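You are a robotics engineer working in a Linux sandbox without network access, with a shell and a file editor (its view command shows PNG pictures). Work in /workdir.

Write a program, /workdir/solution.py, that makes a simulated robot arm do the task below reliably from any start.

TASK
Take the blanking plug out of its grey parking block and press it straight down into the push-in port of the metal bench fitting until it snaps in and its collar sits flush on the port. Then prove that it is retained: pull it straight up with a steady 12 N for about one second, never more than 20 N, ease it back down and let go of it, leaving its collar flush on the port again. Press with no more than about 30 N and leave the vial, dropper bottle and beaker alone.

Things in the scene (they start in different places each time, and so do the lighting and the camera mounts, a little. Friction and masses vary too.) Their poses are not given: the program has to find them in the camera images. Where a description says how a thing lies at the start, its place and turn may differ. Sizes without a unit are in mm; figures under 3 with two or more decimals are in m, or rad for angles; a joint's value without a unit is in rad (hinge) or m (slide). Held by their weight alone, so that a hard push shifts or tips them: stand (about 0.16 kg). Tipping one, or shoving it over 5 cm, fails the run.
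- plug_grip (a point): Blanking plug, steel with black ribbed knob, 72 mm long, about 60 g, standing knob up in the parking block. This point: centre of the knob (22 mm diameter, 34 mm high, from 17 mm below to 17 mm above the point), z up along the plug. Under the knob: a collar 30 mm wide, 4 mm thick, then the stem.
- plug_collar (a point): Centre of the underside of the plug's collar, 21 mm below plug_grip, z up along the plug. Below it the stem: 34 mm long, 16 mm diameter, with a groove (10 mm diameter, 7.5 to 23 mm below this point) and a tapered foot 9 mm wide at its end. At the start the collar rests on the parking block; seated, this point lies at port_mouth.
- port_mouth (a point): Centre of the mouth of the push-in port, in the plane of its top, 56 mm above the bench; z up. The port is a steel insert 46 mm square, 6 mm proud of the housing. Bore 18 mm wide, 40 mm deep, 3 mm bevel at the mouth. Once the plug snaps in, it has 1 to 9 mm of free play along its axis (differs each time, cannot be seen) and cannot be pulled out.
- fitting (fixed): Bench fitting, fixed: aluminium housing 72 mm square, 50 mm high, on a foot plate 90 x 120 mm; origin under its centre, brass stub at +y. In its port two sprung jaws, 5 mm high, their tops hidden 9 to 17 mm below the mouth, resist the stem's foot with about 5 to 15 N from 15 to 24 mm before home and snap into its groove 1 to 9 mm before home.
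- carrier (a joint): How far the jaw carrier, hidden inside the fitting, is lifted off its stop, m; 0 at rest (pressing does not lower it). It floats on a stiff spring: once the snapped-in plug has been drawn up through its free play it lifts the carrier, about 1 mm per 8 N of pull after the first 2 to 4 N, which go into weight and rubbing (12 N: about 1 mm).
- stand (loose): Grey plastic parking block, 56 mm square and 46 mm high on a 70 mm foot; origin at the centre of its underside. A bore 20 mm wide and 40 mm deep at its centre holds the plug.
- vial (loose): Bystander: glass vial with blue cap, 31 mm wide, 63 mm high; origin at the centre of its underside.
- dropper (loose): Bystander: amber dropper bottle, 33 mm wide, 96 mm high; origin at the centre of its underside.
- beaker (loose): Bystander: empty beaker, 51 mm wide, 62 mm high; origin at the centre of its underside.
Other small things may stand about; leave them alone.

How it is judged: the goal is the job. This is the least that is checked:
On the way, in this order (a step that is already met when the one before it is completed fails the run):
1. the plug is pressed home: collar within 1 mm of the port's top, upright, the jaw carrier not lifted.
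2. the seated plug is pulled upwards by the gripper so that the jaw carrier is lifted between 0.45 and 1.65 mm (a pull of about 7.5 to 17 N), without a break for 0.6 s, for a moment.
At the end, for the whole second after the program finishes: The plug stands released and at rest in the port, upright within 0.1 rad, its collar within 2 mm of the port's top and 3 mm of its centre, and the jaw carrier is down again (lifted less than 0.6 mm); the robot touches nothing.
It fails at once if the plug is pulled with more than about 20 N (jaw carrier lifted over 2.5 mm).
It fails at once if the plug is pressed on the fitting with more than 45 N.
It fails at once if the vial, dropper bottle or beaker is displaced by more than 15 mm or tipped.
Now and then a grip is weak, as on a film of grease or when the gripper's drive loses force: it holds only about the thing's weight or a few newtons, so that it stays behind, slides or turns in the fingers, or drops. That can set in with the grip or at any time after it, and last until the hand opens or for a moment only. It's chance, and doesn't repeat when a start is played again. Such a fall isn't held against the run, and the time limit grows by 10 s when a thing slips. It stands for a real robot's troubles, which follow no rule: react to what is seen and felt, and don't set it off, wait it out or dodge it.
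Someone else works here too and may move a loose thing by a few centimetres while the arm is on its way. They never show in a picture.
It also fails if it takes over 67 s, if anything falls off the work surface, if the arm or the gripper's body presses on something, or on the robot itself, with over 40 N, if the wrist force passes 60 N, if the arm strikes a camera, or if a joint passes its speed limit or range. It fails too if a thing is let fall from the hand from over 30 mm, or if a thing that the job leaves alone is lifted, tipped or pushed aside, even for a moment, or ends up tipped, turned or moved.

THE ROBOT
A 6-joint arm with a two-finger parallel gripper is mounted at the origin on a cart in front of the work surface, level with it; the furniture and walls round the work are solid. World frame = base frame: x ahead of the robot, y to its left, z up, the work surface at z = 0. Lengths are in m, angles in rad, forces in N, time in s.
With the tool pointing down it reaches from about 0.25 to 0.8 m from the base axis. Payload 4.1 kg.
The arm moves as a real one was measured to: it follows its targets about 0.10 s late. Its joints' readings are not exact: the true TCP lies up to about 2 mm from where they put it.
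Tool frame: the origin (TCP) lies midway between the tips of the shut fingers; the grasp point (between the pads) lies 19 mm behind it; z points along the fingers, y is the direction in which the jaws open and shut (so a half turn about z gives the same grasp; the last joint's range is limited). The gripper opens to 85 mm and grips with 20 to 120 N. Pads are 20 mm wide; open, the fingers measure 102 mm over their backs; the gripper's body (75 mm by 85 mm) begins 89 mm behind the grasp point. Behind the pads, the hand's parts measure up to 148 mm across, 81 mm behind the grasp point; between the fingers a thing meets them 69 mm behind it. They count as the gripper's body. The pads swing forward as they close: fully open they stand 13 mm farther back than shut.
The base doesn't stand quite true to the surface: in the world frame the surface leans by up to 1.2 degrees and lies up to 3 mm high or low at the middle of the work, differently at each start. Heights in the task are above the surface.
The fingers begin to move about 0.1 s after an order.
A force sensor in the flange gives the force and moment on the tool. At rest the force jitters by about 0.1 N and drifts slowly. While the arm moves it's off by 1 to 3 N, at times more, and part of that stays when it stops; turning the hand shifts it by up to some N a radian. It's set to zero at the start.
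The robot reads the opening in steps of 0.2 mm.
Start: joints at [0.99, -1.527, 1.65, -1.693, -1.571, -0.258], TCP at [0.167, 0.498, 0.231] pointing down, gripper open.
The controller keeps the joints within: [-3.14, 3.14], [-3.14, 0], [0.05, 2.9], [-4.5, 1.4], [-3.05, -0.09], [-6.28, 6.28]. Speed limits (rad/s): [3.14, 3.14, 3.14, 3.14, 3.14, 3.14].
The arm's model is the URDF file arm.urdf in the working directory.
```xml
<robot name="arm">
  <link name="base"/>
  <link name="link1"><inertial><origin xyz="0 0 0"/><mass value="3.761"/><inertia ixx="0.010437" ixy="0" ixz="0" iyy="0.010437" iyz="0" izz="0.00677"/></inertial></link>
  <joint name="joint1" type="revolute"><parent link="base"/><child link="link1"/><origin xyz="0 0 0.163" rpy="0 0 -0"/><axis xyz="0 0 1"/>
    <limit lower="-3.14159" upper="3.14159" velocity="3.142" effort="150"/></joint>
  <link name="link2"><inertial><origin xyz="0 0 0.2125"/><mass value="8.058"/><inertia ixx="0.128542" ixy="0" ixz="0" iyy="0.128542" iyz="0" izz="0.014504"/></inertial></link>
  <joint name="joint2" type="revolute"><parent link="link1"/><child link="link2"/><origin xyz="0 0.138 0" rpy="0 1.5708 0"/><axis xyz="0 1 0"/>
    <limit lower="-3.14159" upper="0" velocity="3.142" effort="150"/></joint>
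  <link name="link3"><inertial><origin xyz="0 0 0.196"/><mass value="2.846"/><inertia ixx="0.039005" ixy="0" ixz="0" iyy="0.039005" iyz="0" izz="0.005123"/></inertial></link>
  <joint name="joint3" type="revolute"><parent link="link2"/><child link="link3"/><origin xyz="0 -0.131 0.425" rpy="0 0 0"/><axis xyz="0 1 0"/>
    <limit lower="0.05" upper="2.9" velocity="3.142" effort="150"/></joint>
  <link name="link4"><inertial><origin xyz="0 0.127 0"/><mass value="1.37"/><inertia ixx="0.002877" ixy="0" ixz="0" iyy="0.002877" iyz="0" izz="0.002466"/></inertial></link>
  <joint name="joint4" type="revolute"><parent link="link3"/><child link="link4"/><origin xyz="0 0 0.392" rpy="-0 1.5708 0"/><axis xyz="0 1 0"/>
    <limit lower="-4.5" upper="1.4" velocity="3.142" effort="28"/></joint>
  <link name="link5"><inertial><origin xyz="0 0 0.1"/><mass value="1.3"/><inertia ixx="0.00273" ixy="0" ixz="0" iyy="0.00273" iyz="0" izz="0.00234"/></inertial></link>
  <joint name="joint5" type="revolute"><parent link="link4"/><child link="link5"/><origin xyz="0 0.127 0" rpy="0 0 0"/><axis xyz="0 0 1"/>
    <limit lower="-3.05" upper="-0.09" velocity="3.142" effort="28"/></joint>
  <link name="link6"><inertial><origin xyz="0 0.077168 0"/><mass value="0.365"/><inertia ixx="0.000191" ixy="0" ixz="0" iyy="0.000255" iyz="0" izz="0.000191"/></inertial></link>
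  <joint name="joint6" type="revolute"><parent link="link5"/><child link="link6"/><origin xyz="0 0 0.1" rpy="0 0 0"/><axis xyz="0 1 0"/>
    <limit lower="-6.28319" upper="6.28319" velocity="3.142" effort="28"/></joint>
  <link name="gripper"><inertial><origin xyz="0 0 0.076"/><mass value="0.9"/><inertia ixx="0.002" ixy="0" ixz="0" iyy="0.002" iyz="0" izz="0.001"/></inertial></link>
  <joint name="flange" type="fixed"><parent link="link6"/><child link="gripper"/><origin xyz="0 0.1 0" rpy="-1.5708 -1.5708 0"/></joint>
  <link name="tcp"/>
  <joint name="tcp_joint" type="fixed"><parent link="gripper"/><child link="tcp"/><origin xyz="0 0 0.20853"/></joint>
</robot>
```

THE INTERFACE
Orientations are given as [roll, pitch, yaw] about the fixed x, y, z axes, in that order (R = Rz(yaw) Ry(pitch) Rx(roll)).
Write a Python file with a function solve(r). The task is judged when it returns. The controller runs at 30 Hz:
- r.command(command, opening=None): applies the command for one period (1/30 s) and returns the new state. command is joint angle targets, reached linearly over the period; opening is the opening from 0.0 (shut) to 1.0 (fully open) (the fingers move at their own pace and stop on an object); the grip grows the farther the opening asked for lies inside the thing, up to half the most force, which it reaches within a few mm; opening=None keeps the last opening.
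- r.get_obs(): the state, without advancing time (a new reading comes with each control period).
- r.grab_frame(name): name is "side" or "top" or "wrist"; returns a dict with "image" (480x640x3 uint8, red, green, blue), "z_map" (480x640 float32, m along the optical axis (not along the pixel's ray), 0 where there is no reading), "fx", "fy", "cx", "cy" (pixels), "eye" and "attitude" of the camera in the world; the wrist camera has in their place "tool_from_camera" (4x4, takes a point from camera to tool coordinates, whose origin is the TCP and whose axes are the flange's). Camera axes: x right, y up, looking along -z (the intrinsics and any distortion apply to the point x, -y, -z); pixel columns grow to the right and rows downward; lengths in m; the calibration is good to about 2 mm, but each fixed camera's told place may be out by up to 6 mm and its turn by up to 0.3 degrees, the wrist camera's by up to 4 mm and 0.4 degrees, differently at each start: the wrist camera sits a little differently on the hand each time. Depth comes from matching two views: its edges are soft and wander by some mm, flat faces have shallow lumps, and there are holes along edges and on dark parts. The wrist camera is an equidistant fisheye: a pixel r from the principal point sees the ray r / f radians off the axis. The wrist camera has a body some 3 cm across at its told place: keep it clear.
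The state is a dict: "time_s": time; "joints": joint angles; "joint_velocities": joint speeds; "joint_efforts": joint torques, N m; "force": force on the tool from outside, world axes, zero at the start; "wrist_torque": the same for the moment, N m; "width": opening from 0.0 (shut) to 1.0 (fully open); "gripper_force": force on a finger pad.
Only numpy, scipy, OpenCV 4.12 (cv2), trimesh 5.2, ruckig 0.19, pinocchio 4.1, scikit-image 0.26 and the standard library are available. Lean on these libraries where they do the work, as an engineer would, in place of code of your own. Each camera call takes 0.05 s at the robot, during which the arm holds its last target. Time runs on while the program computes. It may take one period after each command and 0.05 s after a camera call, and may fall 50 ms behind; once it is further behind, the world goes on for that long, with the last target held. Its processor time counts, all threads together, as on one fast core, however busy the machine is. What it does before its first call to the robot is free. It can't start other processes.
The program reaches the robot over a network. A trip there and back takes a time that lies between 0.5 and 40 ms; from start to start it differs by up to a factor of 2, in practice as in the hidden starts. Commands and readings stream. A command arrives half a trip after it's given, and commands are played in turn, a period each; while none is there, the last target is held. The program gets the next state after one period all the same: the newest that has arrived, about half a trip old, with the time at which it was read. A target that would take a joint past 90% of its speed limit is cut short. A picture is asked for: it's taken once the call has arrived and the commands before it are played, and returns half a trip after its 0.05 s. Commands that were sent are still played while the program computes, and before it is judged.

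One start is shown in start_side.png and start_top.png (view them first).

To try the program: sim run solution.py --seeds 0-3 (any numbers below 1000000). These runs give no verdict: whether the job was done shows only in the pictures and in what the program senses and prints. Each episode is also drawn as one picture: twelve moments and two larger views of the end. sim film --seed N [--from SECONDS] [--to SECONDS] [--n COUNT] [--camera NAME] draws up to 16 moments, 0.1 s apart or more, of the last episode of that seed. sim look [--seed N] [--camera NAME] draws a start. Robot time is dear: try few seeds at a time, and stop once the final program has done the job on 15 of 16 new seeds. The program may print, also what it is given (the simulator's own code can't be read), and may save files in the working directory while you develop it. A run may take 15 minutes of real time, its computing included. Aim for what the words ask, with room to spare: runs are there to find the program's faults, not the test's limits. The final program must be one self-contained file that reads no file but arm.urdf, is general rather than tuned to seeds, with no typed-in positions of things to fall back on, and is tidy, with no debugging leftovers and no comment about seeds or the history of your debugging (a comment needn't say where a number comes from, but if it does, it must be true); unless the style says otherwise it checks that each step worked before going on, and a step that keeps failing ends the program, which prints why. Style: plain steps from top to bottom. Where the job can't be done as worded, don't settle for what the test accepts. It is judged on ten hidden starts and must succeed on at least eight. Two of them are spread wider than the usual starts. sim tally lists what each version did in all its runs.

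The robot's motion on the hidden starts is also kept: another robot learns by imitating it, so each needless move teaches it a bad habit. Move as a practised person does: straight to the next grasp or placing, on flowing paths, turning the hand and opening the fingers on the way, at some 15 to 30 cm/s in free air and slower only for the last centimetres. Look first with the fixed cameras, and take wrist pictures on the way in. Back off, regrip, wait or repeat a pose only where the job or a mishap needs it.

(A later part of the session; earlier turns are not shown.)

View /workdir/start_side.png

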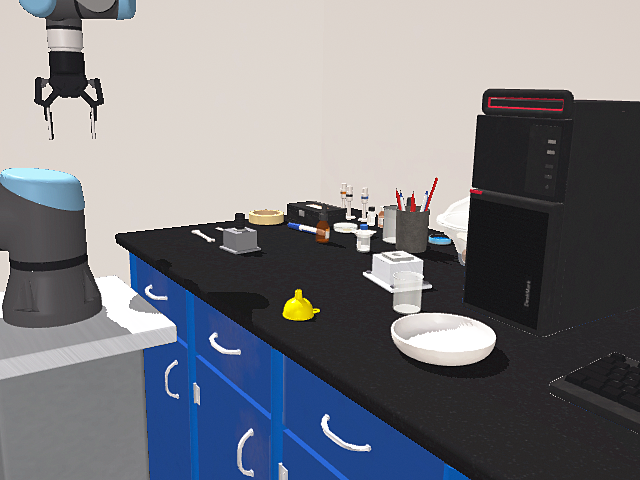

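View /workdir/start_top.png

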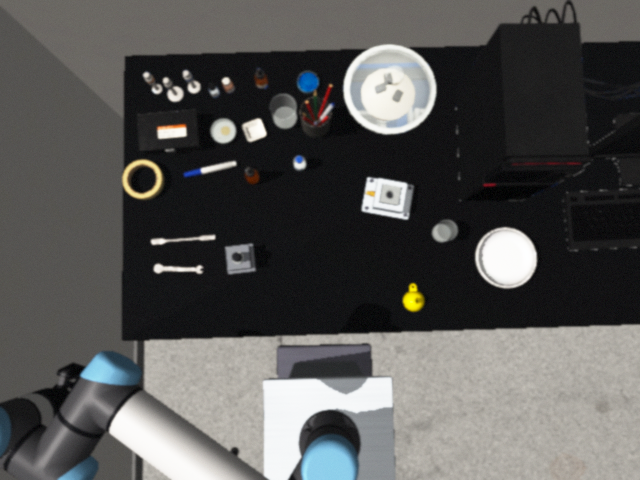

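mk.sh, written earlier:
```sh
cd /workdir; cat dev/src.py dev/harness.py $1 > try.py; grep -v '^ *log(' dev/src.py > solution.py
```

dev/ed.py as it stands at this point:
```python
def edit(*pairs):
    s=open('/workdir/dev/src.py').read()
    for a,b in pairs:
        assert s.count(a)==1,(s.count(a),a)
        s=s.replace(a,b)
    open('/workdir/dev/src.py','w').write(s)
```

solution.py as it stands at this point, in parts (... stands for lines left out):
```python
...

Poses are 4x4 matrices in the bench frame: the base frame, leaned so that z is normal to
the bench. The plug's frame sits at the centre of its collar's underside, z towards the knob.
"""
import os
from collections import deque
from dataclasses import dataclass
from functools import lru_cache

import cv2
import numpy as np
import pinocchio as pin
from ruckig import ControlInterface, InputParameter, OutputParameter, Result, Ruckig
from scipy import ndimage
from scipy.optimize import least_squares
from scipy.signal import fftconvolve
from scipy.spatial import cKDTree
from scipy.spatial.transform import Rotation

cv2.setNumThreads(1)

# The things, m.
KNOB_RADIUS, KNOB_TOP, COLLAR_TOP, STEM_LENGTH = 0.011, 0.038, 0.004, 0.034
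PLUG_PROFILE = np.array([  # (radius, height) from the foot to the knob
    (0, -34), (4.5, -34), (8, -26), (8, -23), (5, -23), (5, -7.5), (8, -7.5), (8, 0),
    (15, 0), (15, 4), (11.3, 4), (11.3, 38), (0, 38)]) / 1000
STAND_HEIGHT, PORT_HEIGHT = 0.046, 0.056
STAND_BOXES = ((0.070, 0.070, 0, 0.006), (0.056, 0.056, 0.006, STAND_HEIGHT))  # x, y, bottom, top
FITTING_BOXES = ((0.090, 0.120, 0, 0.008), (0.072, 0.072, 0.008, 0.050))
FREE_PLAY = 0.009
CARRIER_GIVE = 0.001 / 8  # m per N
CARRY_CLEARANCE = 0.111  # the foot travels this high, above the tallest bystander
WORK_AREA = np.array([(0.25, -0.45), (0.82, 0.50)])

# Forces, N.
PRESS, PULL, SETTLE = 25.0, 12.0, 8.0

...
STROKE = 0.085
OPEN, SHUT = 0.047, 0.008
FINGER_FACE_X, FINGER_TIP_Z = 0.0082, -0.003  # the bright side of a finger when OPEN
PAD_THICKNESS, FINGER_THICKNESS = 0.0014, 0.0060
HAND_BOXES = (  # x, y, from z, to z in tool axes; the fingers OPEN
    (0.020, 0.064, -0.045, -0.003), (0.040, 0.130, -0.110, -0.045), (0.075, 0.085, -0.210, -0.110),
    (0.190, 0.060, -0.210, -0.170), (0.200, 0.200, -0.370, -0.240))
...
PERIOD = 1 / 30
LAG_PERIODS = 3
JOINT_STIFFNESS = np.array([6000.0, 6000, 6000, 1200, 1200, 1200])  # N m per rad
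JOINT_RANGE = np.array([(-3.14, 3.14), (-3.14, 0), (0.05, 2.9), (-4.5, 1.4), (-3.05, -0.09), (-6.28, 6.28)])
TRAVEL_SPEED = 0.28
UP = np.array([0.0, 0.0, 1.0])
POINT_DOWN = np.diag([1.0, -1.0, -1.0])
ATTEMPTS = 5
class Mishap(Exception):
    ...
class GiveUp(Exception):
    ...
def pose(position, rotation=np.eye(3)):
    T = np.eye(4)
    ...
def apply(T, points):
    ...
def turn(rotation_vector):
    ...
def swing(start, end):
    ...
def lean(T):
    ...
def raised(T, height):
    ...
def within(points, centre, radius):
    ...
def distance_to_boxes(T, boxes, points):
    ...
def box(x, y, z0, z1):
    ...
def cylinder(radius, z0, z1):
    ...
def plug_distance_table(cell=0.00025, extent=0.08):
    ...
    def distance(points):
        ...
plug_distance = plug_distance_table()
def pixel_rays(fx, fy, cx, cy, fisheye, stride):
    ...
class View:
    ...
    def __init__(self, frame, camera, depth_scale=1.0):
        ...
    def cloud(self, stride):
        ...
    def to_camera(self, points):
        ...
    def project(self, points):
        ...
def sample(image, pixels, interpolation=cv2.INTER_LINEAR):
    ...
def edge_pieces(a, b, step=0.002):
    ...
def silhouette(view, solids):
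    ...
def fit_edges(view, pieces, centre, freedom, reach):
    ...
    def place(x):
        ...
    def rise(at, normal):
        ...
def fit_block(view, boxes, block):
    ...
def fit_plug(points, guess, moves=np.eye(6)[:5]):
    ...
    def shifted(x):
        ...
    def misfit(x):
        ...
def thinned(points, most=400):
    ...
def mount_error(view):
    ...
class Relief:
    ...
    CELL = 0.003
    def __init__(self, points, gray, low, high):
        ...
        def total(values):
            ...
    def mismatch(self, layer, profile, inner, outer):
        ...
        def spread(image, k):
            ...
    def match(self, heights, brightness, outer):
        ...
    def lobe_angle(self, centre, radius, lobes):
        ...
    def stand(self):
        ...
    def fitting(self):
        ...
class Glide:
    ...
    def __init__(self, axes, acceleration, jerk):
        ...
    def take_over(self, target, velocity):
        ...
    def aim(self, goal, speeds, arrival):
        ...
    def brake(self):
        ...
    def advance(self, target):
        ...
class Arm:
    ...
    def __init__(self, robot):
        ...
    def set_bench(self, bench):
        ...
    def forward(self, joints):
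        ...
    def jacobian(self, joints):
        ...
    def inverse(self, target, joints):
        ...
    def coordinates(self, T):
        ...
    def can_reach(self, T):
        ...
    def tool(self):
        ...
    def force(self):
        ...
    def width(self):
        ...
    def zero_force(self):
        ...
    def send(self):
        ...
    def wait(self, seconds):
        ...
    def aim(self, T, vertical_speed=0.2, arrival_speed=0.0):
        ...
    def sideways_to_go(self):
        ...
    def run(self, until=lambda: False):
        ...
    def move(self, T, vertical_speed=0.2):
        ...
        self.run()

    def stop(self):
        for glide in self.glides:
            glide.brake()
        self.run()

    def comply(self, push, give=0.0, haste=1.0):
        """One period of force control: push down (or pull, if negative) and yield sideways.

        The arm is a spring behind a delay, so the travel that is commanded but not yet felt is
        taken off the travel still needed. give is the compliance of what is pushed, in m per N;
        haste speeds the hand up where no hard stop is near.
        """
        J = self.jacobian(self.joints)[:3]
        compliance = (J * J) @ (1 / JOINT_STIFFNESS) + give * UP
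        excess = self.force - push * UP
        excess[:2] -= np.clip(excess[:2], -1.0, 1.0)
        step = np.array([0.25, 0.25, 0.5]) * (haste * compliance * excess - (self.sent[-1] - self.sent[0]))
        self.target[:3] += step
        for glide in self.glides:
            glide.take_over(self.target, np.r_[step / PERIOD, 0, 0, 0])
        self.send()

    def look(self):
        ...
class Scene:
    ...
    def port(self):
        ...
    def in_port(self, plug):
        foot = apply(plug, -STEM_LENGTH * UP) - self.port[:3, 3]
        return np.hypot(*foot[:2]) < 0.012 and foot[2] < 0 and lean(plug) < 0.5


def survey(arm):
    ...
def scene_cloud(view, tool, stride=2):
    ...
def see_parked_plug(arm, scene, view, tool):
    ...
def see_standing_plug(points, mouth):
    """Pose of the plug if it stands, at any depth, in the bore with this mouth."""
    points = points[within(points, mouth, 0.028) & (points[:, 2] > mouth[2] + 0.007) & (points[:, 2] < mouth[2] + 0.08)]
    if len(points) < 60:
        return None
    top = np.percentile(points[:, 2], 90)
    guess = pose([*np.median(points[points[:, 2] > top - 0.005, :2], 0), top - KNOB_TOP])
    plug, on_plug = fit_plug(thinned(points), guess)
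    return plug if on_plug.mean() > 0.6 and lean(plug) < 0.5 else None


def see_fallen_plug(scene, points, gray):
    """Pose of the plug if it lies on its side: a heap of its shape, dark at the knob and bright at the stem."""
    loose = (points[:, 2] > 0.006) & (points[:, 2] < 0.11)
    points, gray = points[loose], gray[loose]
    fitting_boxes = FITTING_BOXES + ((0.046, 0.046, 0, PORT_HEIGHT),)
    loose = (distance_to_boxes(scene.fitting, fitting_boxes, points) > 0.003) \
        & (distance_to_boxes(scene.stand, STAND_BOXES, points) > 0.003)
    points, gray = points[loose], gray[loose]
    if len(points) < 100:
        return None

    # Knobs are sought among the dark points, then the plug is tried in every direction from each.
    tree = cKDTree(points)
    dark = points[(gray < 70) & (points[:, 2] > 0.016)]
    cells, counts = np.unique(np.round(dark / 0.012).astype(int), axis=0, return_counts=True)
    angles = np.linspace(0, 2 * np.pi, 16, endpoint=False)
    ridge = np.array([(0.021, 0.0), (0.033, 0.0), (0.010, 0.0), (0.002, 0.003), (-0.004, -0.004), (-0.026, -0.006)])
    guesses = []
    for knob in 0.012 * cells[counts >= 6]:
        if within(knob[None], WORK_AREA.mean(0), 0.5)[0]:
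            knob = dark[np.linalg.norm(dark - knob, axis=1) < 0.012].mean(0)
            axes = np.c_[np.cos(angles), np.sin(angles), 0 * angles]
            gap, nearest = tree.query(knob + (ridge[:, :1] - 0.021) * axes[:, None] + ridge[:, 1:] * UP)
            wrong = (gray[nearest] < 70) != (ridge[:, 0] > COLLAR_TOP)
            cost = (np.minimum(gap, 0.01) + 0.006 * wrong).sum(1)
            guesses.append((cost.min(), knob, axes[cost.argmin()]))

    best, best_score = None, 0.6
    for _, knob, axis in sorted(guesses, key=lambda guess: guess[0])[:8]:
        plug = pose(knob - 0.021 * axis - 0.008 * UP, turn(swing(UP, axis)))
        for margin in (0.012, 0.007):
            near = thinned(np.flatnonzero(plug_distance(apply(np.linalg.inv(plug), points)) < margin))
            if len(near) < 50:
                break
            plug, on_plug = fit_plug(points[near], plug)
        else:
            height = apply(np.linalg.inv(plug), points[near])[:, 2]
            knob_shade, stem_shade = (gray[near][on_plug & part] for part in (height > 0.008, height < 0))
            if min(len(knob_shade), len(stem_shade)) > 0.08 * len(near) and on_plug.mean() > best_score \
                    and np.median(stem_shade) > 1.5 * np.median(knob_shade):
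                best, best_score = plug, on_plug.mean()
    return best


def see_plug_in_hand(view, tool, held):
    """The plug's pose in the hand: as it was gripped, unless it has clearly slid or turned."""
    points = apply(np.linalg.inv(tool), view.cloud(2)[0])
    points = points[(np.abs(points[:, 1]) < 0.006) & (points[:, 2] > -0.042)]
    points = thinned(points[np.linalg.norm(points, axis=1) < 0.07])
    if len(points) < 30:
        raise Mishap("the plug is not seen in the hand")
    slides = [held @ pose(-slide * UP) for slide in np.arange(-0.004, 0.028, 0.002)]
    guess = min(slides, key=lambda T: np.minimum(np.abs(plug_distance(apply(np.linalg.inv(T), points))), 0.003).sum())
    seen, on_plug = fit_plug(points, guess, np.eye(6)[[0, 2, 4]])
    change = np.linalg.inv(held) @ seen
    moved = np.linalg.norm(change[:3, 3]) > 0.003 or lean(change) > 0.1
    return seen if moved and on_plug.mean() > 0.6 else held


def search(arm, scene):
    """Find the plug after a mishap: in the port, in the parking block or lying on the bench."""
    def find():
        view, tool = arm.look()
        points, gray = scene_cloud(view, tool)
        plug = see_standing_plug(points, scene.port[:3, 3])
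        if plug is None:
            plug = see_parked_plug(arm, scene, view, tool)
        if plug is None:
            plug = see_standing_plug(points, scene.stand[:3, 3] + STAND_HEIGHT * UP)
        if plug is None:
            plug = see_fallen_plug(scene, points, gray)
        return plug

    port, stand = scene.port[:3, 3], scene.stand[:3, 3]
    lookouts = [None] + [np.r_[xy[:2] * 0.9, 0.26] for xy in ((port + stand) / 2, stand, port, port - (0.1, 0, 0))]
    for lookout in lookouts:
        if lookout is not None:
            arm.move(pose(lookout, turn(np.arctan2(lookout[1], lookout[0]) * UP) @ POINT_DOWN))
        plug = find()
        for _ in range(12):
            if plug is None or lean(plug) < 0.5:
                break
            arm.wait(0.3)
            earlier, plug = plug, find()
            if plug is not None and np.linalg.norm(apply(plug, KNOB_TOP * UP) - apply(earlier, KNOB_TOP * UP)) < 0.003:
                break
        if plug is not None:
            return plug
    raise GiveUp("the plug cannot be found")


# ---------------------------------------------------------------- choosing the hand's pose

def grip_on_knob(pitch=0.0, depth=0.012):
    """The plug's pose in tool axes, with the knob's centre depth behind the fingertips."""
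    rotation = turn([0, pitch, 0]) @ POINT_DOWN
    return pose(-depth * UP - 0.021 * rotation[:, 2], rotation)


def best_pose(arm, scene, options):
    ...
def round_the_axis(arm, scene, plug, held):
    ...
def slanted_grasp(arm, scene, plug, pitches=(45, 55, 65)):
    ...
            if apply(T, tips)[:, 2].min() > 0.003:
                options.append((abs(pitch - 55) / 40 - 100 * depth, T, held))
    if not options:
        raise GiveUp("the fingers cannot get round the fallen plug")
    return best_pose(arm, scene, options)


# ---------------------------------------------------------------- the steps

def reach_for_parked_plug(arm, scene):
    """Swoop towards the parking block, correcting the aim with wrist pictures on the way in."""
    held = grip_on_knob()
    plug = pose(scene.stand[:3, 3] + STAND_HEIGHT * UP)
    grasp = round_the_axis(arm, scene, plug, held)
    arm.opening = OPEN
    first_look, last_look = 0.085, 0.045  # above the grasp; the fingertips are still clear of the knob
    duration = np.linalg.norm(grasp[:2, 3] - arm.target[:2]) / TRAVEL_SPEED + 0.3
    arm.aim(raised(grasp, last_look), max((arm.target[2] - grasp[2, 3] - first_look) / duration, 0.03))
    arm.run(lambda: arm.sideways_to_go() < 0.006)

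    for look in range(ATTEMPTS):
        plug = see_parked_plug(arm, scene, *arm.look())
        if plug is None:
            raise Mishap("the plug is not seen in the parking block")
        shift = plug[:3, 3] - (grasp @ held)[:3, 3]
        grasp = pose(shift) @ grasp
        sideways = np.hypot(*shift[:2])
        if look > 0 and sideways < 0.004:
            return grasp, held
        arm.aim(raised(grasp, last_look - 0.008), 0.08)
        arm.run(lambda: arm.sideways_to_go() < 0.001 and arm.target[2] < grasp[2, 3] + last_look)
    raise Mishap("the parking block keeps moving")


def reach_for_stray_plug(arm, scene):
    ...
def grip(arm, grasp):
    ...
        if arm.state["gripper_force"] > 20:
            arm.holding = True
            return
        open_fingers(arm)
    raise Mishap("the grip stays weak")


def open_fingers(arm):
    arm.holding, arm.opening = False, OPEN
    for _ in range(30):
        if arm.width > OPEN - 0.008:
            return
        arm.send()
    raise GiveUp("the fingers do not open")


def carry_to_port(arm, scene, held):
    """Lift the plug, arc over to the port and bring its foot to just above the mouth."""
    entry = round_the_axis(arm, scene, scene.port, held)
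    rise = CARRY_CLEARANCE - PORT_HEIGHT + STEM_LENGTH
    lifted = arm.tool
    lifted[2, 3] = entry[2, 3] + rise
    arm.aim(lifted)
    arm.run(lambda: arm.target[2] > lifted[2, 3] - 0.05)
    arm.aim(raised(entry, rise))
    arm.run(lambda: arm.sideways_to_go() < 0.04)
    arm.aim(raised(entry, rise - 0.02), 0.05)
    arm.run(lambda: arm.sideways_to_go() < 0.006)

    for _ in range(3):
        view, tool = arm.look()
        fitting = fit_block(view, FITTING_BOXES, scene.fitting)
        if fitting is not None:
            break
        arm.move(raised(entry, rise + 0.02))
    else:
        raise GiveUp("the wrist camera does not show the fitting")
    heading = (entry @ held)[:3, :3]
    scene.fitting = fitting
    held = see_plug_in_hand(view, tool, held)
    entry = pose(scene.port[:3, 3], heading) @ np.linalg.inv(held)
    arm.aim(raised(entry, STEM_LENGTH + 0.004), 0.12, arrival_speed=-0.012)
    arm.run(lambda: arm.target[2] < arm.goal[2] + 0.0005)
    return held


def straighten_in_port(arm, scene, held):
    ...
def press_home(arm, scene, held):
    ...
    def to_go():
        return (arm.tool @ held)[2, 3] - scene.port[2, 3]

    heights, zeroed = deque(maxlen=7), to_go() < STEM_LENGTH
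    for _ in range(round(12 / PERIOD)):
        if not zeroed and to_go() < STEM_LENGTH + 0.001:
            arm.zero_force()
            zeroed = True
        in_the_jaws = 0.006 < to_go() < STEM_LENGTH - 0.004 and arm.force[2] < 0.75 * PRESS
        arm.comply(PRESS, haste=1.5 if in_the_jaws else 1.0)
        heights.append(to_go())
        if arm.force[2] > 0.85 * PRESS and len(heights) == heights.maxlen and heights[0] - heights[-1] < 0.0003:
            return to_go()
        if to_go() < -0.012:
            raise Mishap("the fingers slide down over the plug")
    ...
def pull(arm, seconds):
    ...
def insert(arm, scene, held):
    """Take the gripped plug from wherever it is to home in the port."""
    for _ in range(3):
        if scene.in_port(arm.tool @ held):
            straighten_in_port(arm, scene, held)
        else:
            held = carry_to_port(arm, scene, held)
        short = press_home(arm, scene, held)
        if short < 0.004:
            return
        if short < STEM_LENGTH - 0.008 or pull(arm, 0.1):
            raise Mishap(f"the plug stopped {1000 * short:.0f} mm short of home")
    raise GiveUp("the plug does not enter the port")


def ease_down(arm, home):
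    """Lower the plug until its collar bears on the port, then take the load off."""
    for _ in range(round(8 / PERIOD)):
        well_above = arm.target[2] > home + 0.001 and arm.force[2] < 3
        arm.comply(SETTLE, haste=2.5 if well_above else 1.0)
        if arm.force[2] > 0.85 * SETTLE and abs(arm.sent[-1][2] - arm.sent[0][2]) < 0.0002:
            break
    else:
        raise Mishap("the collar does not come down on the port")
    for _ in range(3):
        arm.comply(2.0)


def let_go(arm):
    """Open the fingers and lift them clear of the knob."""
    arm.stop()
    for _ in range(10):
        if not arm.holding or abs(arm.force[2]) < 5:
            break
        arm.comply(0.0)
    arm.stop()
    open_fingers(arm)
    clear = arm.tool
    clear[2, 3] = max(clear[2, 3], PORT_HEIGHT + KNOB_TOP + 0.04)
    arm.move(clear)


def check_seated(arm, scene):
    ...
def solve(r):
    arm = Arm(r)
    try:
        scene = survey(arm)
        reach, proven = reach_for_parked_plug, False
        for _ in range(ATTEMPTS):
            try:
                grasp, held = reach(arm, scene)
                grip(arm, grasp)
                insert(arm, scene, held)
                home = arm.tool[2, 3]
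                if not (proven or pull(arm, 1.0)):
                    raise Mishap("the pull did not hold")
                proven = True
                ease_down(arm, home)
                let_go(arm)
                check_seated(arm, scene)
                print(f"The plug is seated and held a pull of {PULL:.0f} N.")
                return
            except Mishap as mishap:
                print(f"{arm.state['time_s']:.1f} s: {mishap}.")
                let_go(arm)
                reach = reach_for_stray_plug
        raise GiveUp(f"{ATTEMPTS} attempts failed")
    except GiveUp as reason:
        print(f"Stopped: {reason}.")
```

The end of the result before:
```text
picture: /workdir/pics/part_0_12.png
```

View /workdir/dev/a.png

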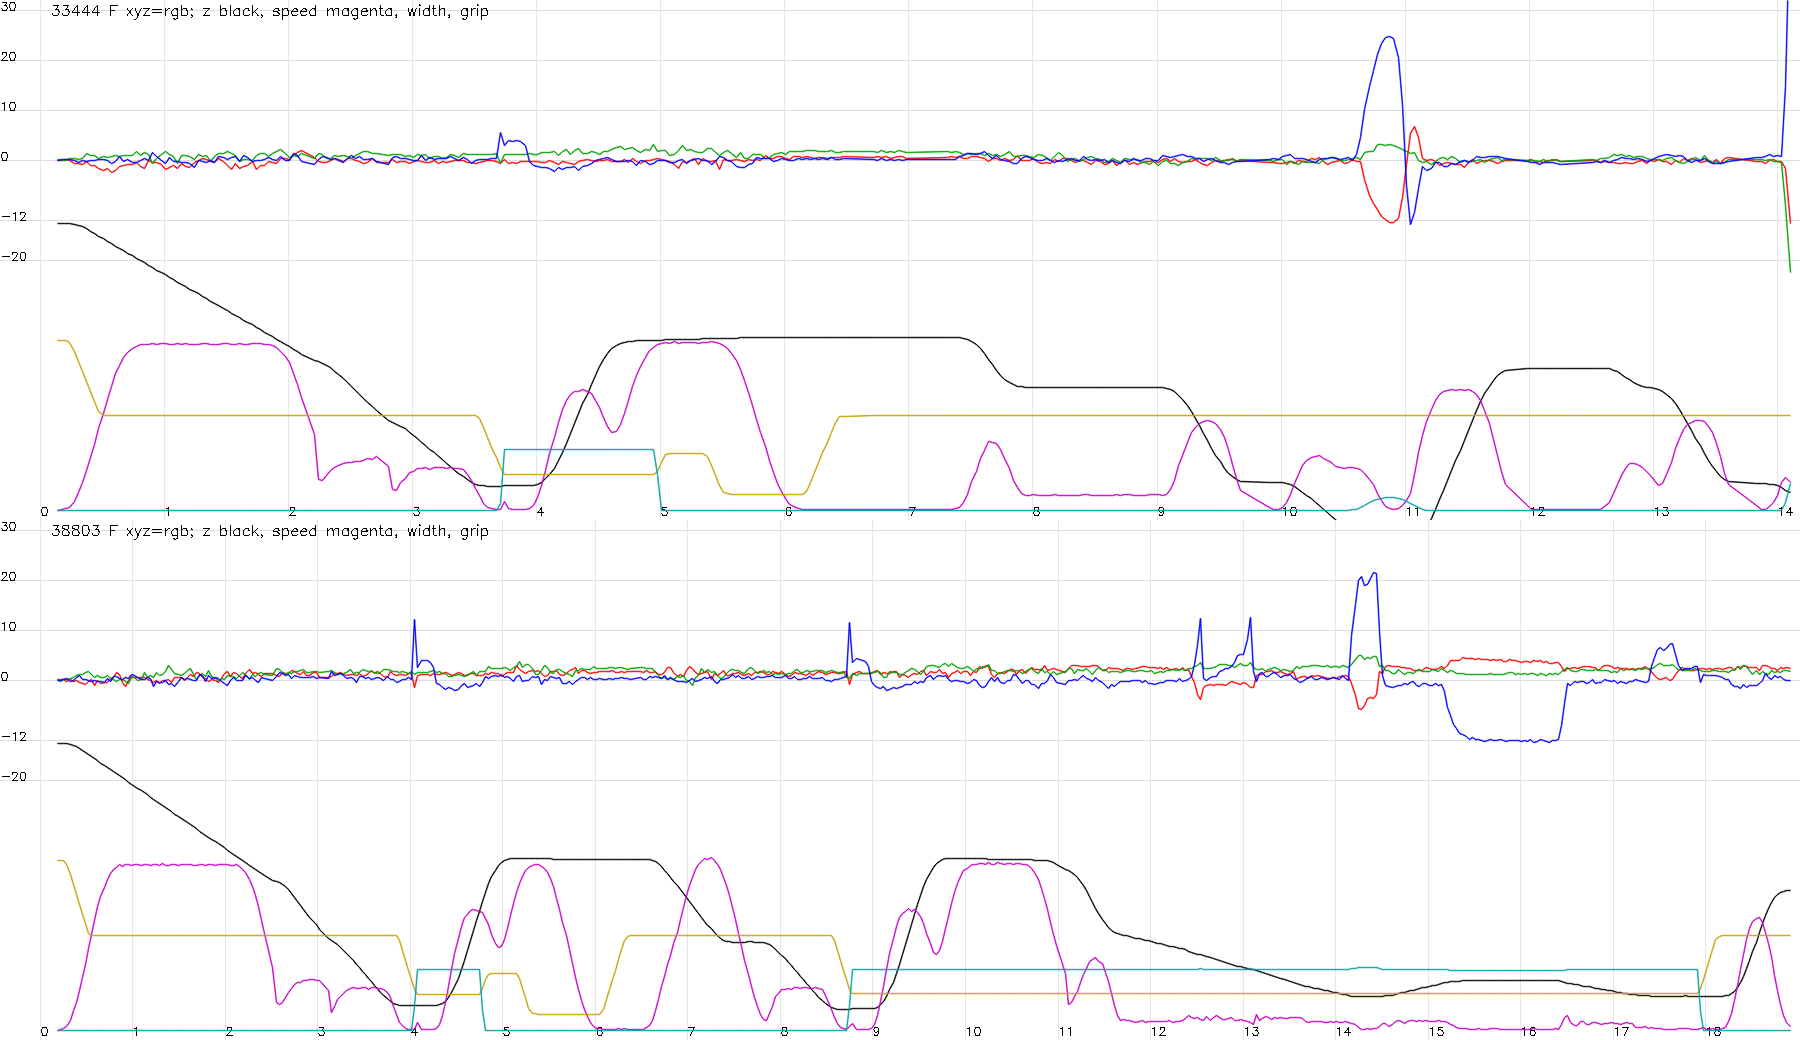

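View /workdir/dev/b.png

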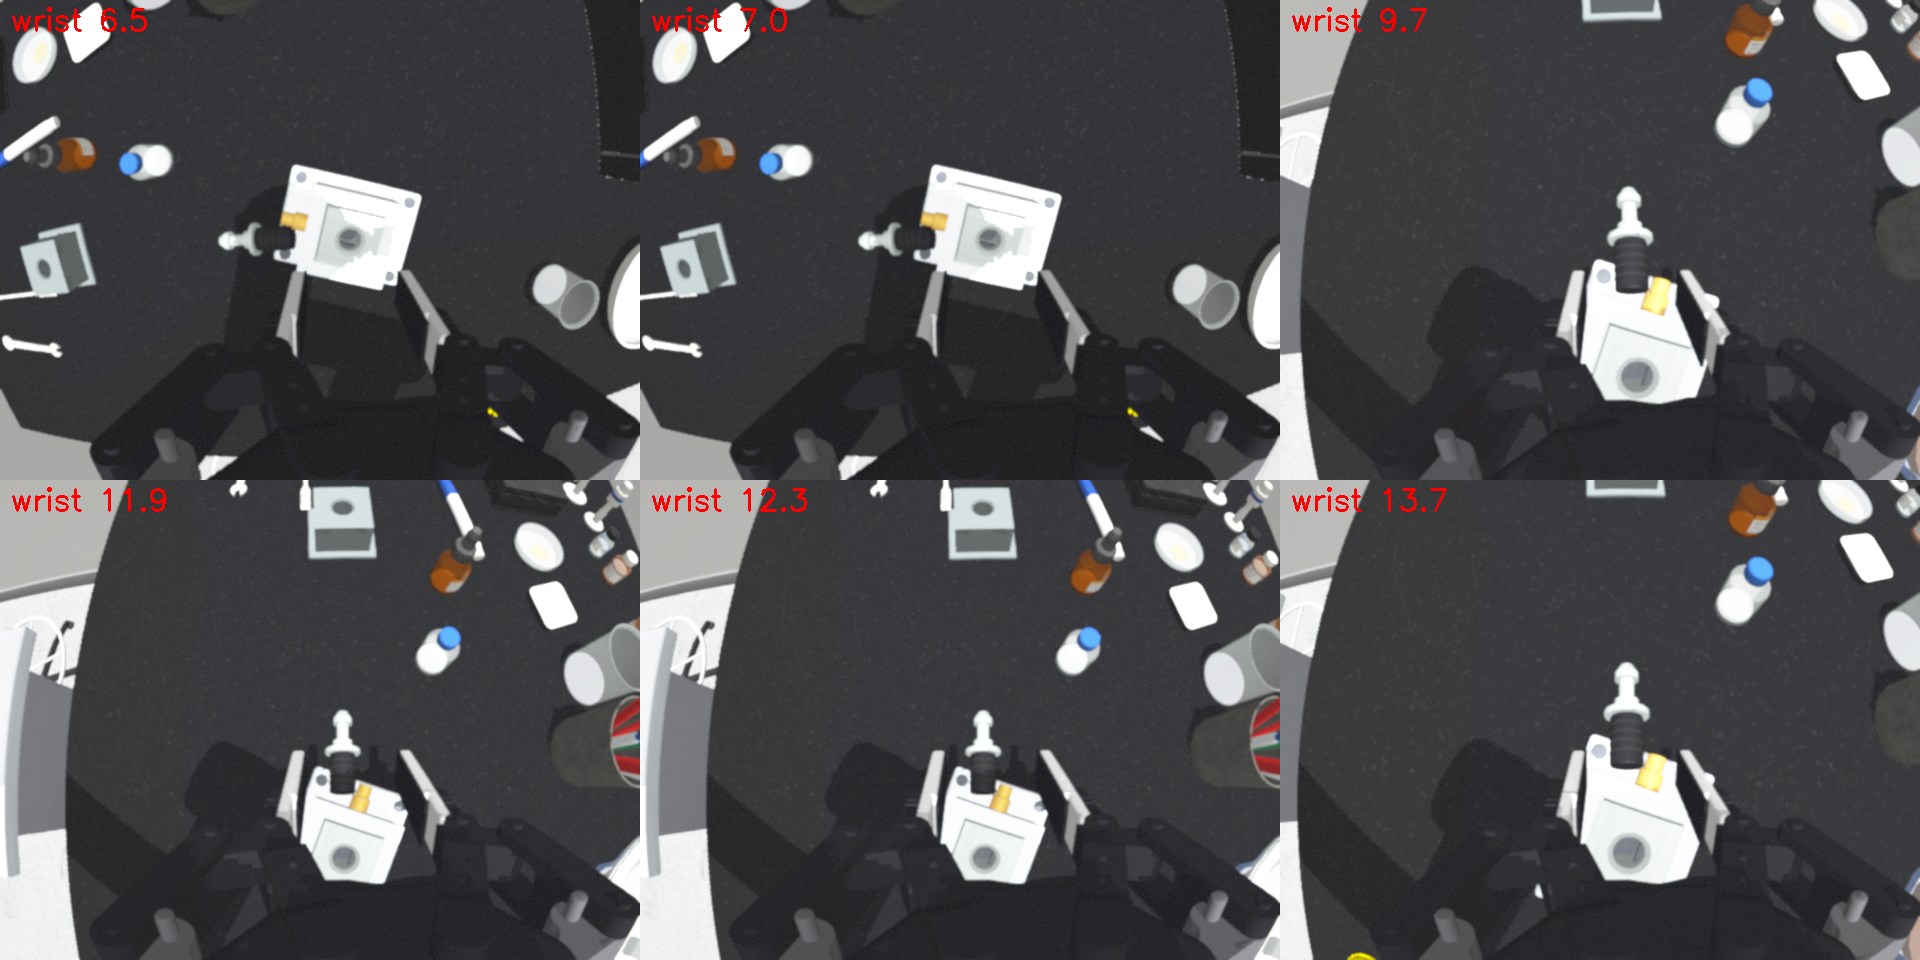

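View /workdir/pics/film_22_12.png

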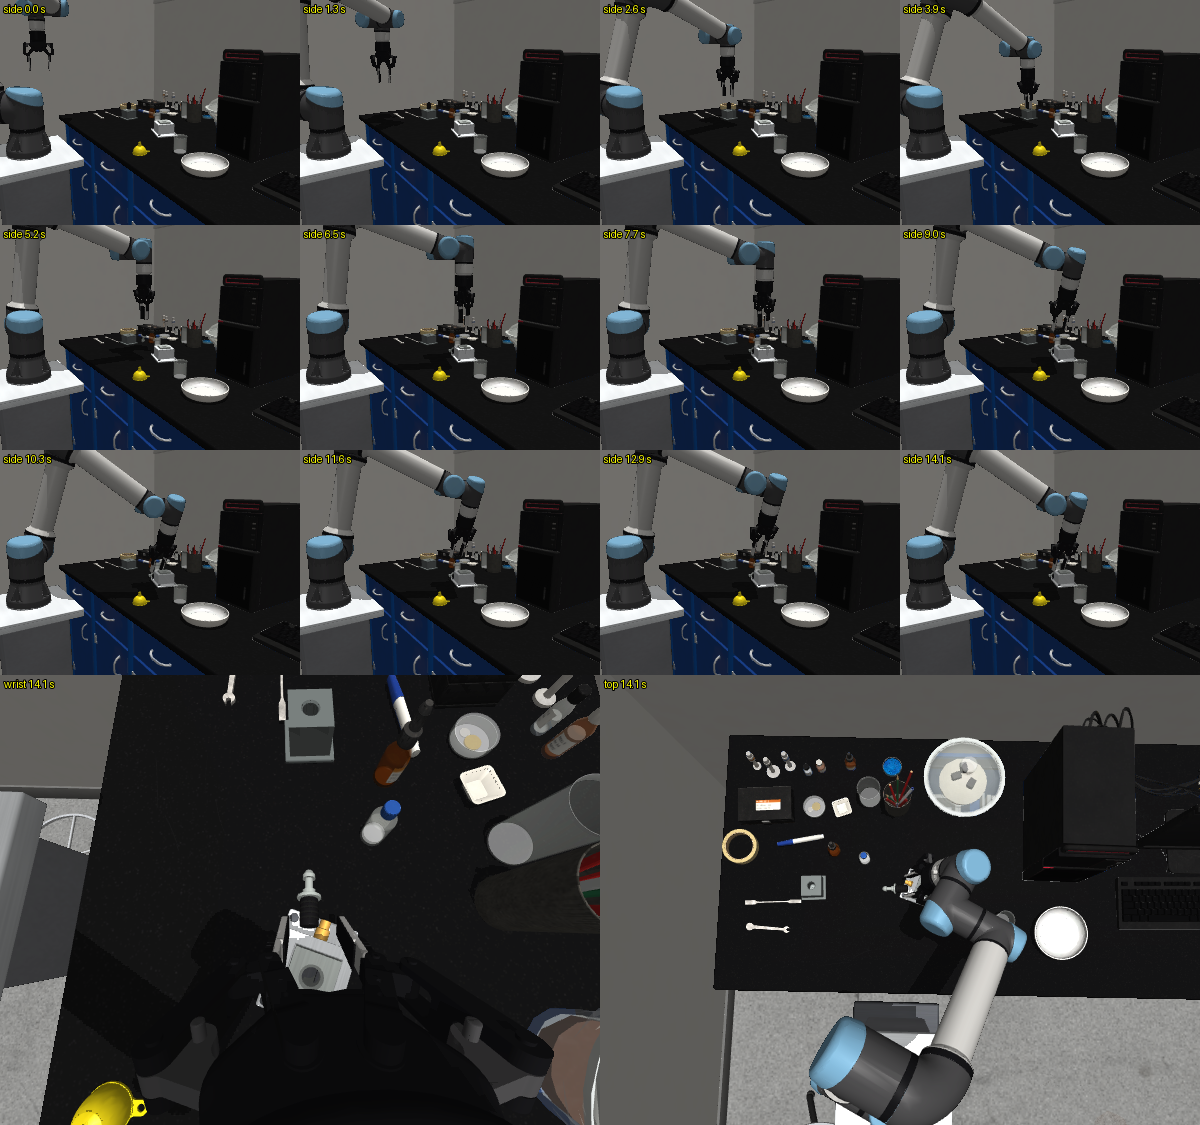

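```bash
cd /workdir; cat > dev/e3.py <<'E'
from ed import edit
s=open('/workdir/dev/src.py').read()
def between(a,b):
    return s[s.index(a):s.index(b)] if b else s[s.index(a):]
edit(
('''    def comply(self''','''    def recoil(self):
        """Take back the commanded travel that the arm has not made."""
        self.target[:3] = self.tool[:3, 3]
        for glide in self.glides:
            glide.take_over(self.target, np.zeros(6))
        self.send()

    def slide(self, T, speed, until):
        """Move in a straight line, from rest to rest, unless a condition stops it."""
        start, goal = self.target.copy(), self.coordinates(T)
        length = np.linalg.norm((goal - start) * [1, 1, 1, 0.05, 0.05, 0.05])
        for u in np.linspace(0, 1, int(1.5 * length / speed / PERIOD) + 6)[1:]:
            if until():
                break
            self.target = start + (goal - start) * u * u * (3 - 2 * u)
            for glide in self.glides:
                glide.take_over(self.target, np.zeros(6))
            self.send()

    def comply(self'''),
('''    loose = (points[:, 2] > 0.006) & (points[:, 2] < 0.11)
''','''    height = points[:, 2] - scene.fitting[2, 3]
    loose = (height > 0.006) & (height < 0.11)
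'''),
('''        raise Mishap("the plug is not seen in the hand")
''','''        return held
'''),
(between("def search(arm","# ---------------------------------------------------------------- choosing"),
'''def see_stray_plug(arm, scene):
    """Look for the plug in the port, in the parking block and on the bench. Also returns the points seen."""
    view, tool = arm.look()
    points, gray = scene_cloud(view, tool)
    fitting = fit_block(view, FITTING_BOXES, scene.fitting)
    if fitting is not None and np.linalg.norm(fitting[:2, 3] - tool[:2, 3]) < 0.15:
        scene.fitting = fitting
    plug = see_standing_plug(points, scene.port[:3, 3])
    if plug is None:
        plug = see_parked_plug(arm, scene, view, tool)
    if plug is None:
        plug = see_standing_plug(points, scene.stand[:3, 3] + STAND_HEIGHT * UP)
    if plug is None:
        plug = see_fallen_plug(scene, points, gray)
    return plug, points


def knob_shift(plug, other):
    return np.linalg.norm(apply(plug, KNOB_CENTRE * UP) - apply(other, KNOB_CENTRE * UP))


def search(arm, scene):
    """Find the plug after a mishap, from where the hand is or else from higher up, and let it come to rest."""
    port, stand = scene.port[:2, 3], scene.stand[:2, 3]
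    lookouts = [0.9 * (port + stand) / 2, 0.9 * stand, 0.9 * port, (0.33, (port[1] + stand[1]) / 2)]
    while True:
        plug, points = see_stray_plug(arm, scene)
        for _ in range(12):
            if plug is None or lean(plug) < STANDING:
                break
            arm.wait(0.2)
            earlier, (plug, points) = plug, see_stray_plug(arm, scene)
            if plug is not None and knob_shift(plug, earlier) < 0.003:
                break
        if plug is not None:
            return plug, points
        if not lookouts:
            raise GiveUp("the plug cannot be found")
        x, y = lookouts.pop(0)
        arm.move(pose([x, y, 0.26], turn(np.arctan2(y, x) * UP) @ POINT_DOWN))


'''),
(between("def grip_on_knob","# ---------------------------------------------------------------- the steps"),
'''def grip_on_plug(pitch=0.0, depth=0.012, height=KNOB_CENTRE):
    """The plug's pose in tool axes, when the point at that height on its axis is depth behind the fingertips."""
    rotation = turn([0, pitch, 0]) @ POINT_DOWN
    return pose(-depth * UP - height * rotation[:, 2], rotation)


def best_grasp(arm, plug_poses, obstacles):
    """Of some (cost, pose of the plug, grip), the cheapest (tool pose, grip) that has room and is within reach."""
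    if not plug_poses:
        return None
    obstacles = obstacles[within(obstacles, plug_poses[0][1][:3, 3], 0.42)]
    present, rated = arm.tool[:3, :3], []
    for cost, plug, held in plug_poses:
        T = plug @ np.linalg.inv(held)
        room = np.partition(np.r_[distance_to_boxes(T, HAND_BOXES, obstacles), 1, 1, 1], 2)[2]
        turning = np.linalg.norm(pin.log3(T[:3, :3] @ present.T))
        if room > 0.002:
            rated.append((cost + 0.3 * turning + 200 * max(0.015 - room, 0), T, held))
    return next(((T, held) for _, T, held in sorted(rated, key=lambda option: option[0]) if arm.can_reach(T)), None)


def round_the_axis(arm, scene, plug, held):
    """The tool pose that has a standing plug in a given grip; the turn about the plug's axis is free."""
    bearing = np.arctan2(plug[1, 3], plug[0, 3])
    unturned = pose(plug[:3, 3], turn(swing(UP, plug[:3, 2])))
    options = [(0.5 * abs(angle), unturned @ pose(0 * UP, turn((bearing + angle) * UP)), held)
               for angle in np.radians(np.arange(-150, 181, 30))]
    grasp = best_grasp(arm, options, scene.clutter)
    if grasp is None:
        raise GiveUp("the hand has no room there, or it is out of reach")
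    return grasp[0]


def surroundings(scene, plug, points):
    """The bench's height near a lying plug, and points on everything that stands round it."""
    near = points[within(points, plug[:3, 3], 0.15)]
    floor = np.median(near[np.abs(near[:, 2]) < 0.012, 2])
    near = near[(near[:, 2] > floor + 0.005) & (plug_distance(apply(np.linalg.inv(plug), near)) > 0.008)]
    grid = np.mgrid[-0.5:0.5:13j, -0.5:0.5:13j, 1:2].reshape(3, -1).T
    tops = [apply(block, grid * (x, y, top)) for block, boxes in ((scene.stand, STAND_BOXES), (scene.fitting, FITTING_BOXES))
            for x, y, _, top in boxes]
    return floor, np.vstack([thinned(near, 3000), scene.clutter, *tops])


def grasp_lying(arm, plug, floor, obstacles, pitches, heights):
    """A grasp on a lying plug, with the fingers slanting down towards its foot; None if there is no room."""
    axis = plug[:3, 2]
    across = np.cross(axis, UP) / np.linalg.norm(np.cross(axis, UP))
    plug = pose(plug[:3, 3], np.c_[np.cross(across, axis), across, axis])
    tips = box(0.020, 0.040, -0.01, 0)
    options = []
    for pitch, height, depth in product(pitches, heights, (0.010, 0.007, 0.005, 0.003)):
        held = grip_on_plug(np.radians(pitch), depth, height)
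        if apply(plug @ np.linalg.inv(held), tips)[:, 2].min() > floor + 0.002:
            options.append((abs(pitch - pitches[0]) / 40 - 100 * depth, plug, held))
    return best_grasp(arm, options, obstacles)


def clear_spot(plug, obstacles):
    """A nearby place on the bench with room for the hand all round."""
    spots = np.mgrid[0.38:0.66:0.02, -0.22:0.3:0.02].reshape(2, -1).T
    room = cKDTree(obstacles[:, :2]).query(spots)[0]
    return spots[np.argmax(np.minimum(room, 0.11) - 0.1 * np.linalg.norm(spots - plug[:2, 3], axis=1))]


'''),
(between("def reach_for_parked_plug","def open_fingers"),
'''def come_down(arm, grasp, straight=False):
    """The last centimetres to a grasp, with the fingers open."""
    def touched():
        return np.linalg.norm(arm.force) > 9

    arm.zero_force()
    if straight:
        arm.slide(grasp, 0.05, touched)
    else:
        arm.aim(grasp, 0.07)
        arm.run(lambda: touched() or abs(arm.target[2] - grasp[2, 3]) < 0.001)
    if touched():
        arm.recoil()
        raise Mishap("the fingers met something on the way down")


def reach_for_parked_plug(arm, scene):
    """Swoop towards the parking block, correcting the aim with wrist pictures on the way in. Returns the grip."""
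    held = grip_on_plug()
    grasp = round_the_axis(arm, scene, pose(scene.stand[:3, 3] + STAND_HEIGHT * UP), held)
    arm.opening = OPEN
    first_look, last_look = 0.085, 0.045  # above the grasp; the fingertips are still clear of the knob
    duration = np.linalg.norm(grasp[:2, 3] - arm.target[:2]) / TRAVEL_SPEED + 0.3
    arm.aim(raised(grasp, last_look), max((arm.target[2] - grasp[2, 3] - first_look) / duration, 0.03))
    arm.run(lambda: arm.sideways_to_go() < 0.006)

    for look in range(ATTEMPTS):
        plug = see_parked_plug(arm, scene, *arm.look())
        if plug is None:
            raise Mishap("the plug is not seen in the parking block")
        shift = plug[:3, 3] - (grasp @ held)[:3, 3]
        log("plug", plug[:3, 3] * 1e3, "shift", shift * 1e3, "mount", arm.mount * 1e3, arm.mount_quality, arm.depth_scale, arm.target[2])
        grasp = pose(shift) @ grasp
        if look > 0 and np.hypot(*shift[:2]) < 0.004:
            come_down(arm, grasp)
            return held
        arm.aim(raised(grasp, last_look - 0.008), 0.08)
        arm.run(lambda: arm.sideways_to_go() < 0.001 and arm.target[2] < grasp[2, 3] + last_look)
    raise Mishap("the parking block keeps moving")


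def travel_to(arm, T):
    """Cross above the bystanders, then come down to a pose."""
    arm.aim(raised(T, max(CARRY_CLEARANCE + 0.02 - T[2, 3], 0)))
    arm.run(lambda: arm.sideways_to_go() < 0.01)
    arm.move(T, 0.15)


def reach_for_stray_plug(arm, scene):
    """Find the plug wherever a mishap left it and bring the open fingers round its knob. Returns the grip."""
    plug, points = search(arm, scene)
    for _ in range(2 * ATTEMPTS):
        log("found", plug[:3, 3] * 1e3, plug[:3, 2])
        hemmed_in = False
        if lean(plug) < STANDING:
            if lean(plug) < 0.09:
                plug = pose(apply(plug, KNOB_CENTRE * UP) - KNOB_CENTRE * UP)
            held = grip_on_plug()
            grasp = round_the_axis(arm, scene, plug, held)
        else:
            # A slanted grip can stand the plug in the port; a steep one can only move it to a freer place.
            floor, obstacles = surroundings(scene, plug, points)
            choice = grasp_lying(arm, plug, floor, obstacles, (55, 45, 65), (KNOB_CENTRE,))
            if choice is None:
                hemmed_in = True
                choice = grasp_lying(arm, plug, floor, obstacles, (85, 70, 105), (KNOB_CENTRE, 0.002, -0.016))
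            if choice is None:
                raise GiveUp("the fingers have no room round the fallen plug")
            grasp, held = choice
            log("grasp", hemmed_in, held[:3, 2], held[:3, 3] * 1e3, floor)

        standoff = np.linalg.inv(grasp) @ arm.tool
        if np.hypot(*standoff[:2, 3]) < 0.008 and standoff[2, 3] > -0.09 and np.linalg.norm(pin.log3(standoff[:3, :3])) < 0.25:
            come_down(arm, grasp, straight=True)
            if not hemmed_in:
                return held
            move_aside(arm, held, clear_spot(plug, obstacles), floor)
        else:
            travel_to(arm, grasp @ pose(-0.06 * UP))
        arm.wait(LAG_PERIODS * PERIOD)
        plug, points = search(arm, scene)
    raise GiveUp("the hand cannot line up with the plug")


def move_aside(arm, held, spot, floor):
    """Pick up the lying plug and lay it down on a clear spot."""
    close_fingers(arm)
    tool, plug = arm.tool, arm.tool @ held
    lowest = np.min(plug[2, 3] + PLUG_PROFILE @ (-np.sin(lean(plug)), plug[2, 2]))
    lowest = min(lowest, tool[2, 3] - 0.005)
    laid = pose([*(spot - plug[:2, 3]), floor + 0.002 - lowest]) @ tool
    above = CARRY_CLEARANCE + 0.02
    arm.aim(raised(tool, above - tool[2, 3]))
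    arm.run(lambda: arm.target[2] > CARRY_CLEARANCE - 0.02)
    travel_to(arm, raised(laid, 0.02))
    come_down(arm, laid, straight=True)
    let_go(arm)


def close_fingers(arm):
    arm.opening = SHUT
    arm.stop()
    widths = deque([np.inf] * 3, 3)
    for _ in range(30):
        arm.send()
        widths.append(arm.width)
        if arm.width < OPEN - 0.005 and max(widths) - min(widths) < 0.0005:
            return
    raise Mishap("the fingers do not close")


def grip(arm):
    """Close on the knob, and make sure of a firm hold."""
    for _ in range(3):
        close_fingers(arm)
        log("grip", arm.width * 1e3, arm.state["gripper_force"], arm.force)
        if not 0.014 < arm.width < 0.025:
            raise Mishap("the fingers did not close on the knob")
        if arm.state["gripper_force"] > 20:
            arm.holding = True
            return
        open_fingers(arm)
    raise Mishap("the grip stays weak")


'''),
('''        if to_go() < -0.012:
            raise Mishap("the fingers slide down over the plug")''','''        if to_go() < -0.008:
            raise Mishap("the fingers slide down over the plug")'''),
('''    """Take the gripped plug from wherever it is to home in the port."""''','''    """Take the gripped plug from wherever it is to home in the port. Returns its pose there."""'''),
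('''        if short < 0.004:
            return
''','''        if short < 0.004:
            return raised(arm.tool @ held, -short)
'''),
('''def ease_down(arm, home):''','''def prove_retention(arm, scene, seated, held):
    """Pull for a second. Fingers that slide on the knob take a fresh grip and press it home first."""
    for _ in range(3):
        home = arm.tool[2, 3]
        if pull(arm, 1.0):
            log("pulled", arm.force)
            return home
        print(f"{arm.state['time_s']:.1f} s: the fingers slid during the pull.")
        release(arm)
        come_down(arm, seated @ np.linalg.inv(held), straight=True)
        grip(arm)
        seated = insert(arm, scene, held)
    raise GiveUp("the plug does not hold the pull")


def ease_down(arm, home):'''),
('''            break
    else:
        raise Mishap("the collar does not come down on the port")
    for _ in range(3):
        arm.comply(2.0)
''','''            return
    raise Mishap("the collar does not come down on the port")
'''),
('''port, then take the load off."""''','''port. home is the tool's height when it last did."""'''),
(between("def let_go","    clear = arm.tool"),'''def release(arm):
    """Take the load off the plug, if it is held, and open the fingers."""
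    held, arm.holding = arm.holding, False
    for _ in range(10):
        if not held or abs(arm.force[2]) < 10:
            break
        arm.comply(0.0)
    arm.opening = OPEN
    arm.stop()
    open_fingers(arm)


def let_go(arm):
    """Open the fingers and lift them clear of the knob."""
    release(arm)
'''),
(between("        reach, proven = ","                let_go(arm)\n                check"),'''        reach = reach_for_parked_plug
        for _ in range(ATTEMPTS):
            try:
                held = reach(arm, scene)
                grip(arm)
                seated = insert(arm, scene, held)
                home = prove_retention(arm, scene, seated, held)
                ease_down(arm, home)
'''),
("from functools import lru_cache","from functools import lru_cache\nfrom itertools import product"),
("KNOB_RADIUS, KNOB_TOP, COLLAR_TOP, STEM_LENGTH = 0.011, 0.038, 0.004, 0.034","KNOB_RADIUS, KNOB_CENTRE, KNOB_TOP, COLLAR_TOP, STEM_LENGTH = 0.011, 0.021, 0.038, 0.004, 0.034"),
("FREE_PLAY = 0.009\n","STANDING = 0.5  # rad; a plug that leans more has fallen over\nFREE_PLAY = 0.009\n"),
("and foot[2] < 0 and lean(plug) < 0.5","and foot[2] < 0 and lean(plug) < STANDING"),
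("> 0.6 and lean(plug) < 0.5","> 0.6 and lean(plug) < STANDING"),
("(ridge[:, :1] - 0.021)","(ridge[:, :1] - KNOB_CENTRE)"),("pose(knob - 0.021 * axis","pose(knob - KNOB_CENTRE * axis"),
)
E
(cd dev; python3 e3.py); sh dev/mk.sh dev/drop.py; sim run try.py --seeds 10-12
```

```text
seed 10: ran (15.43 s, 1.33 s of it while the program computed)
  peaks (forces smoothed over 0.04 s; joint_speed as a share of its limit): {'wrist_N': 5.53, 'joint_speed': 0.39}
  printed:
    [2.16] plug [563.59 234.39  49.19] shift [-2.91 -1.11  3.19] mount [ 1.21  2.28 -2.69] 1.0 0.996 0.14
    [2.75] plug [563.17 234.01  47.19] shift [-0.43 -0.38 -2.  ] mount [ 1.21  2.28 -2.69] 1.0 1.001 0.101
    [3.88] grip 18.189 60.264 [-0.33 -0.04  4.25]
    DROP at 5.55 1.731123919542406
    [6.15] fitting [ 462.8  -147.7     2.17] [-1.7  -2.2   2.17]
    6.2 s: the plug slipped out of the fingers.
    [7.81] found [574.57  -8.65  17.83] [ 0.28 -0.96 -0.1 ]
    [7.81] grasp False [-0.91  0.   -0.42] [19.03 -0.    3.87] 0.004
    [11.42] found [576.95 -12.05  16.36] [ 0.29 -0.95 -0.11]
    [11.42] grasp True [-1.    0.   -0.09] [-15.94   0.    -4.39] 0.002
    [13.94] found [577.82 -12.66  17.  ] [ 0.28 -0.95 -0.12]
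    Stopped: the fingers have no room round the fallen plug.
    tag 37995 end 13.94
seed 11: ran (14.13 s, 1.3 s of it while the program computed)
  peaks (forces smoothed over 0.04 s; joint_speed as a share of its limit): {'wrist_N': 5.26, 'joint_speed': 0.44}
  printed:
    [2.62] plug [651.2  154.73  45.5 ] shift [ 6.7  -2.77 -0.5 ] mount [ 2.1  -1.5  -1.95] 1.0 0.998 0.14
    [3.25] plug [649.89 156.23  44.74] shift [-1.31  1.51 -0.77] mount [ 2.1  -1.5  -1.95] 1.0 1.001 0.098
    [4.38] grip 17.975 60.394 [ 0.02 -0.25  3.59]
    DROP at 5.5167 1.1882010604916942
    [5.95] fitting [570.22 -13.99   0.25] [ 3.72 -0.49  0.25]
    [5.95] inhand [ 21.39   0.   -22.73] 0.116 0.692 65
    6.2 s: the plug slipped out of the fingers.
    [8.01] found [ 679.22 -111.74   13.23] [-0.97  0.21 -0.12]
    [8.01] grasp True [-1.    0.   -0.09] [ 1.99 -0.   -9.83] -0.001
    [10.36] found [ 677.25 -111.95   12.86] [-0.97  0.2  -0.11]
    [10.36] grasp True [-0.97  0.    0.26] [-15.45   0.    -0.86] -0.002
    [12.53] found [ 676.95 -111.89   13.49] [-0.97  0.2  -0.12]
    Stopped: the fingers have no room round the fallen plug.
    tag 33853 end 12.53
seed 12: ran (11.52 s, 0.82 s of it while the program computed)
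  peaks (forces smoothed over 0.04 s; joint_speed as a share of its limit): {'wrist_N': 5.68, 'joint_speed': 0.33}
  printed:
    [2.14] plug [547.82 245.97  48.66] shift [-3.68 -7.53  2.66] mount [-2.1   0.06  1.4 ] 1.0 1.005 0.14
    [2.74] plug [547.73 245.79  48.44] shift [-0.09 -0.18 -0.22] mount [-2.1   0.06  1.4 ] 1.0 1.007 0.1
    [3.84] grip 17.975 60.226 [-0.08 -0.46  3.85]
    DROP at 4.875 1.0734633826855715
    5.5 s: the plug slipped out of the fingers.
    [6.65] found [550.6   16.91  16.85] [-0.02 -0.98  0.19]
    [6.65] grasp True [-1.    0.   -0.09] [-15.94   0.    -8.39] 0.003
    [9.93] found [553.37  13.47  17.  ] [ 0.02 -0.98  0.2 ]
    Stopped: the fingers have no room round the fallen plug.
    tag 33444 end 9.93
seed 10 drawn, picture: /workdir/pics/film_25_10.png
seed 11 drawn, picture: /workdir/pics/film_25_11.png
seed 12 drawn, picture: /workdir/pics/film_25_12.png
3 run
```

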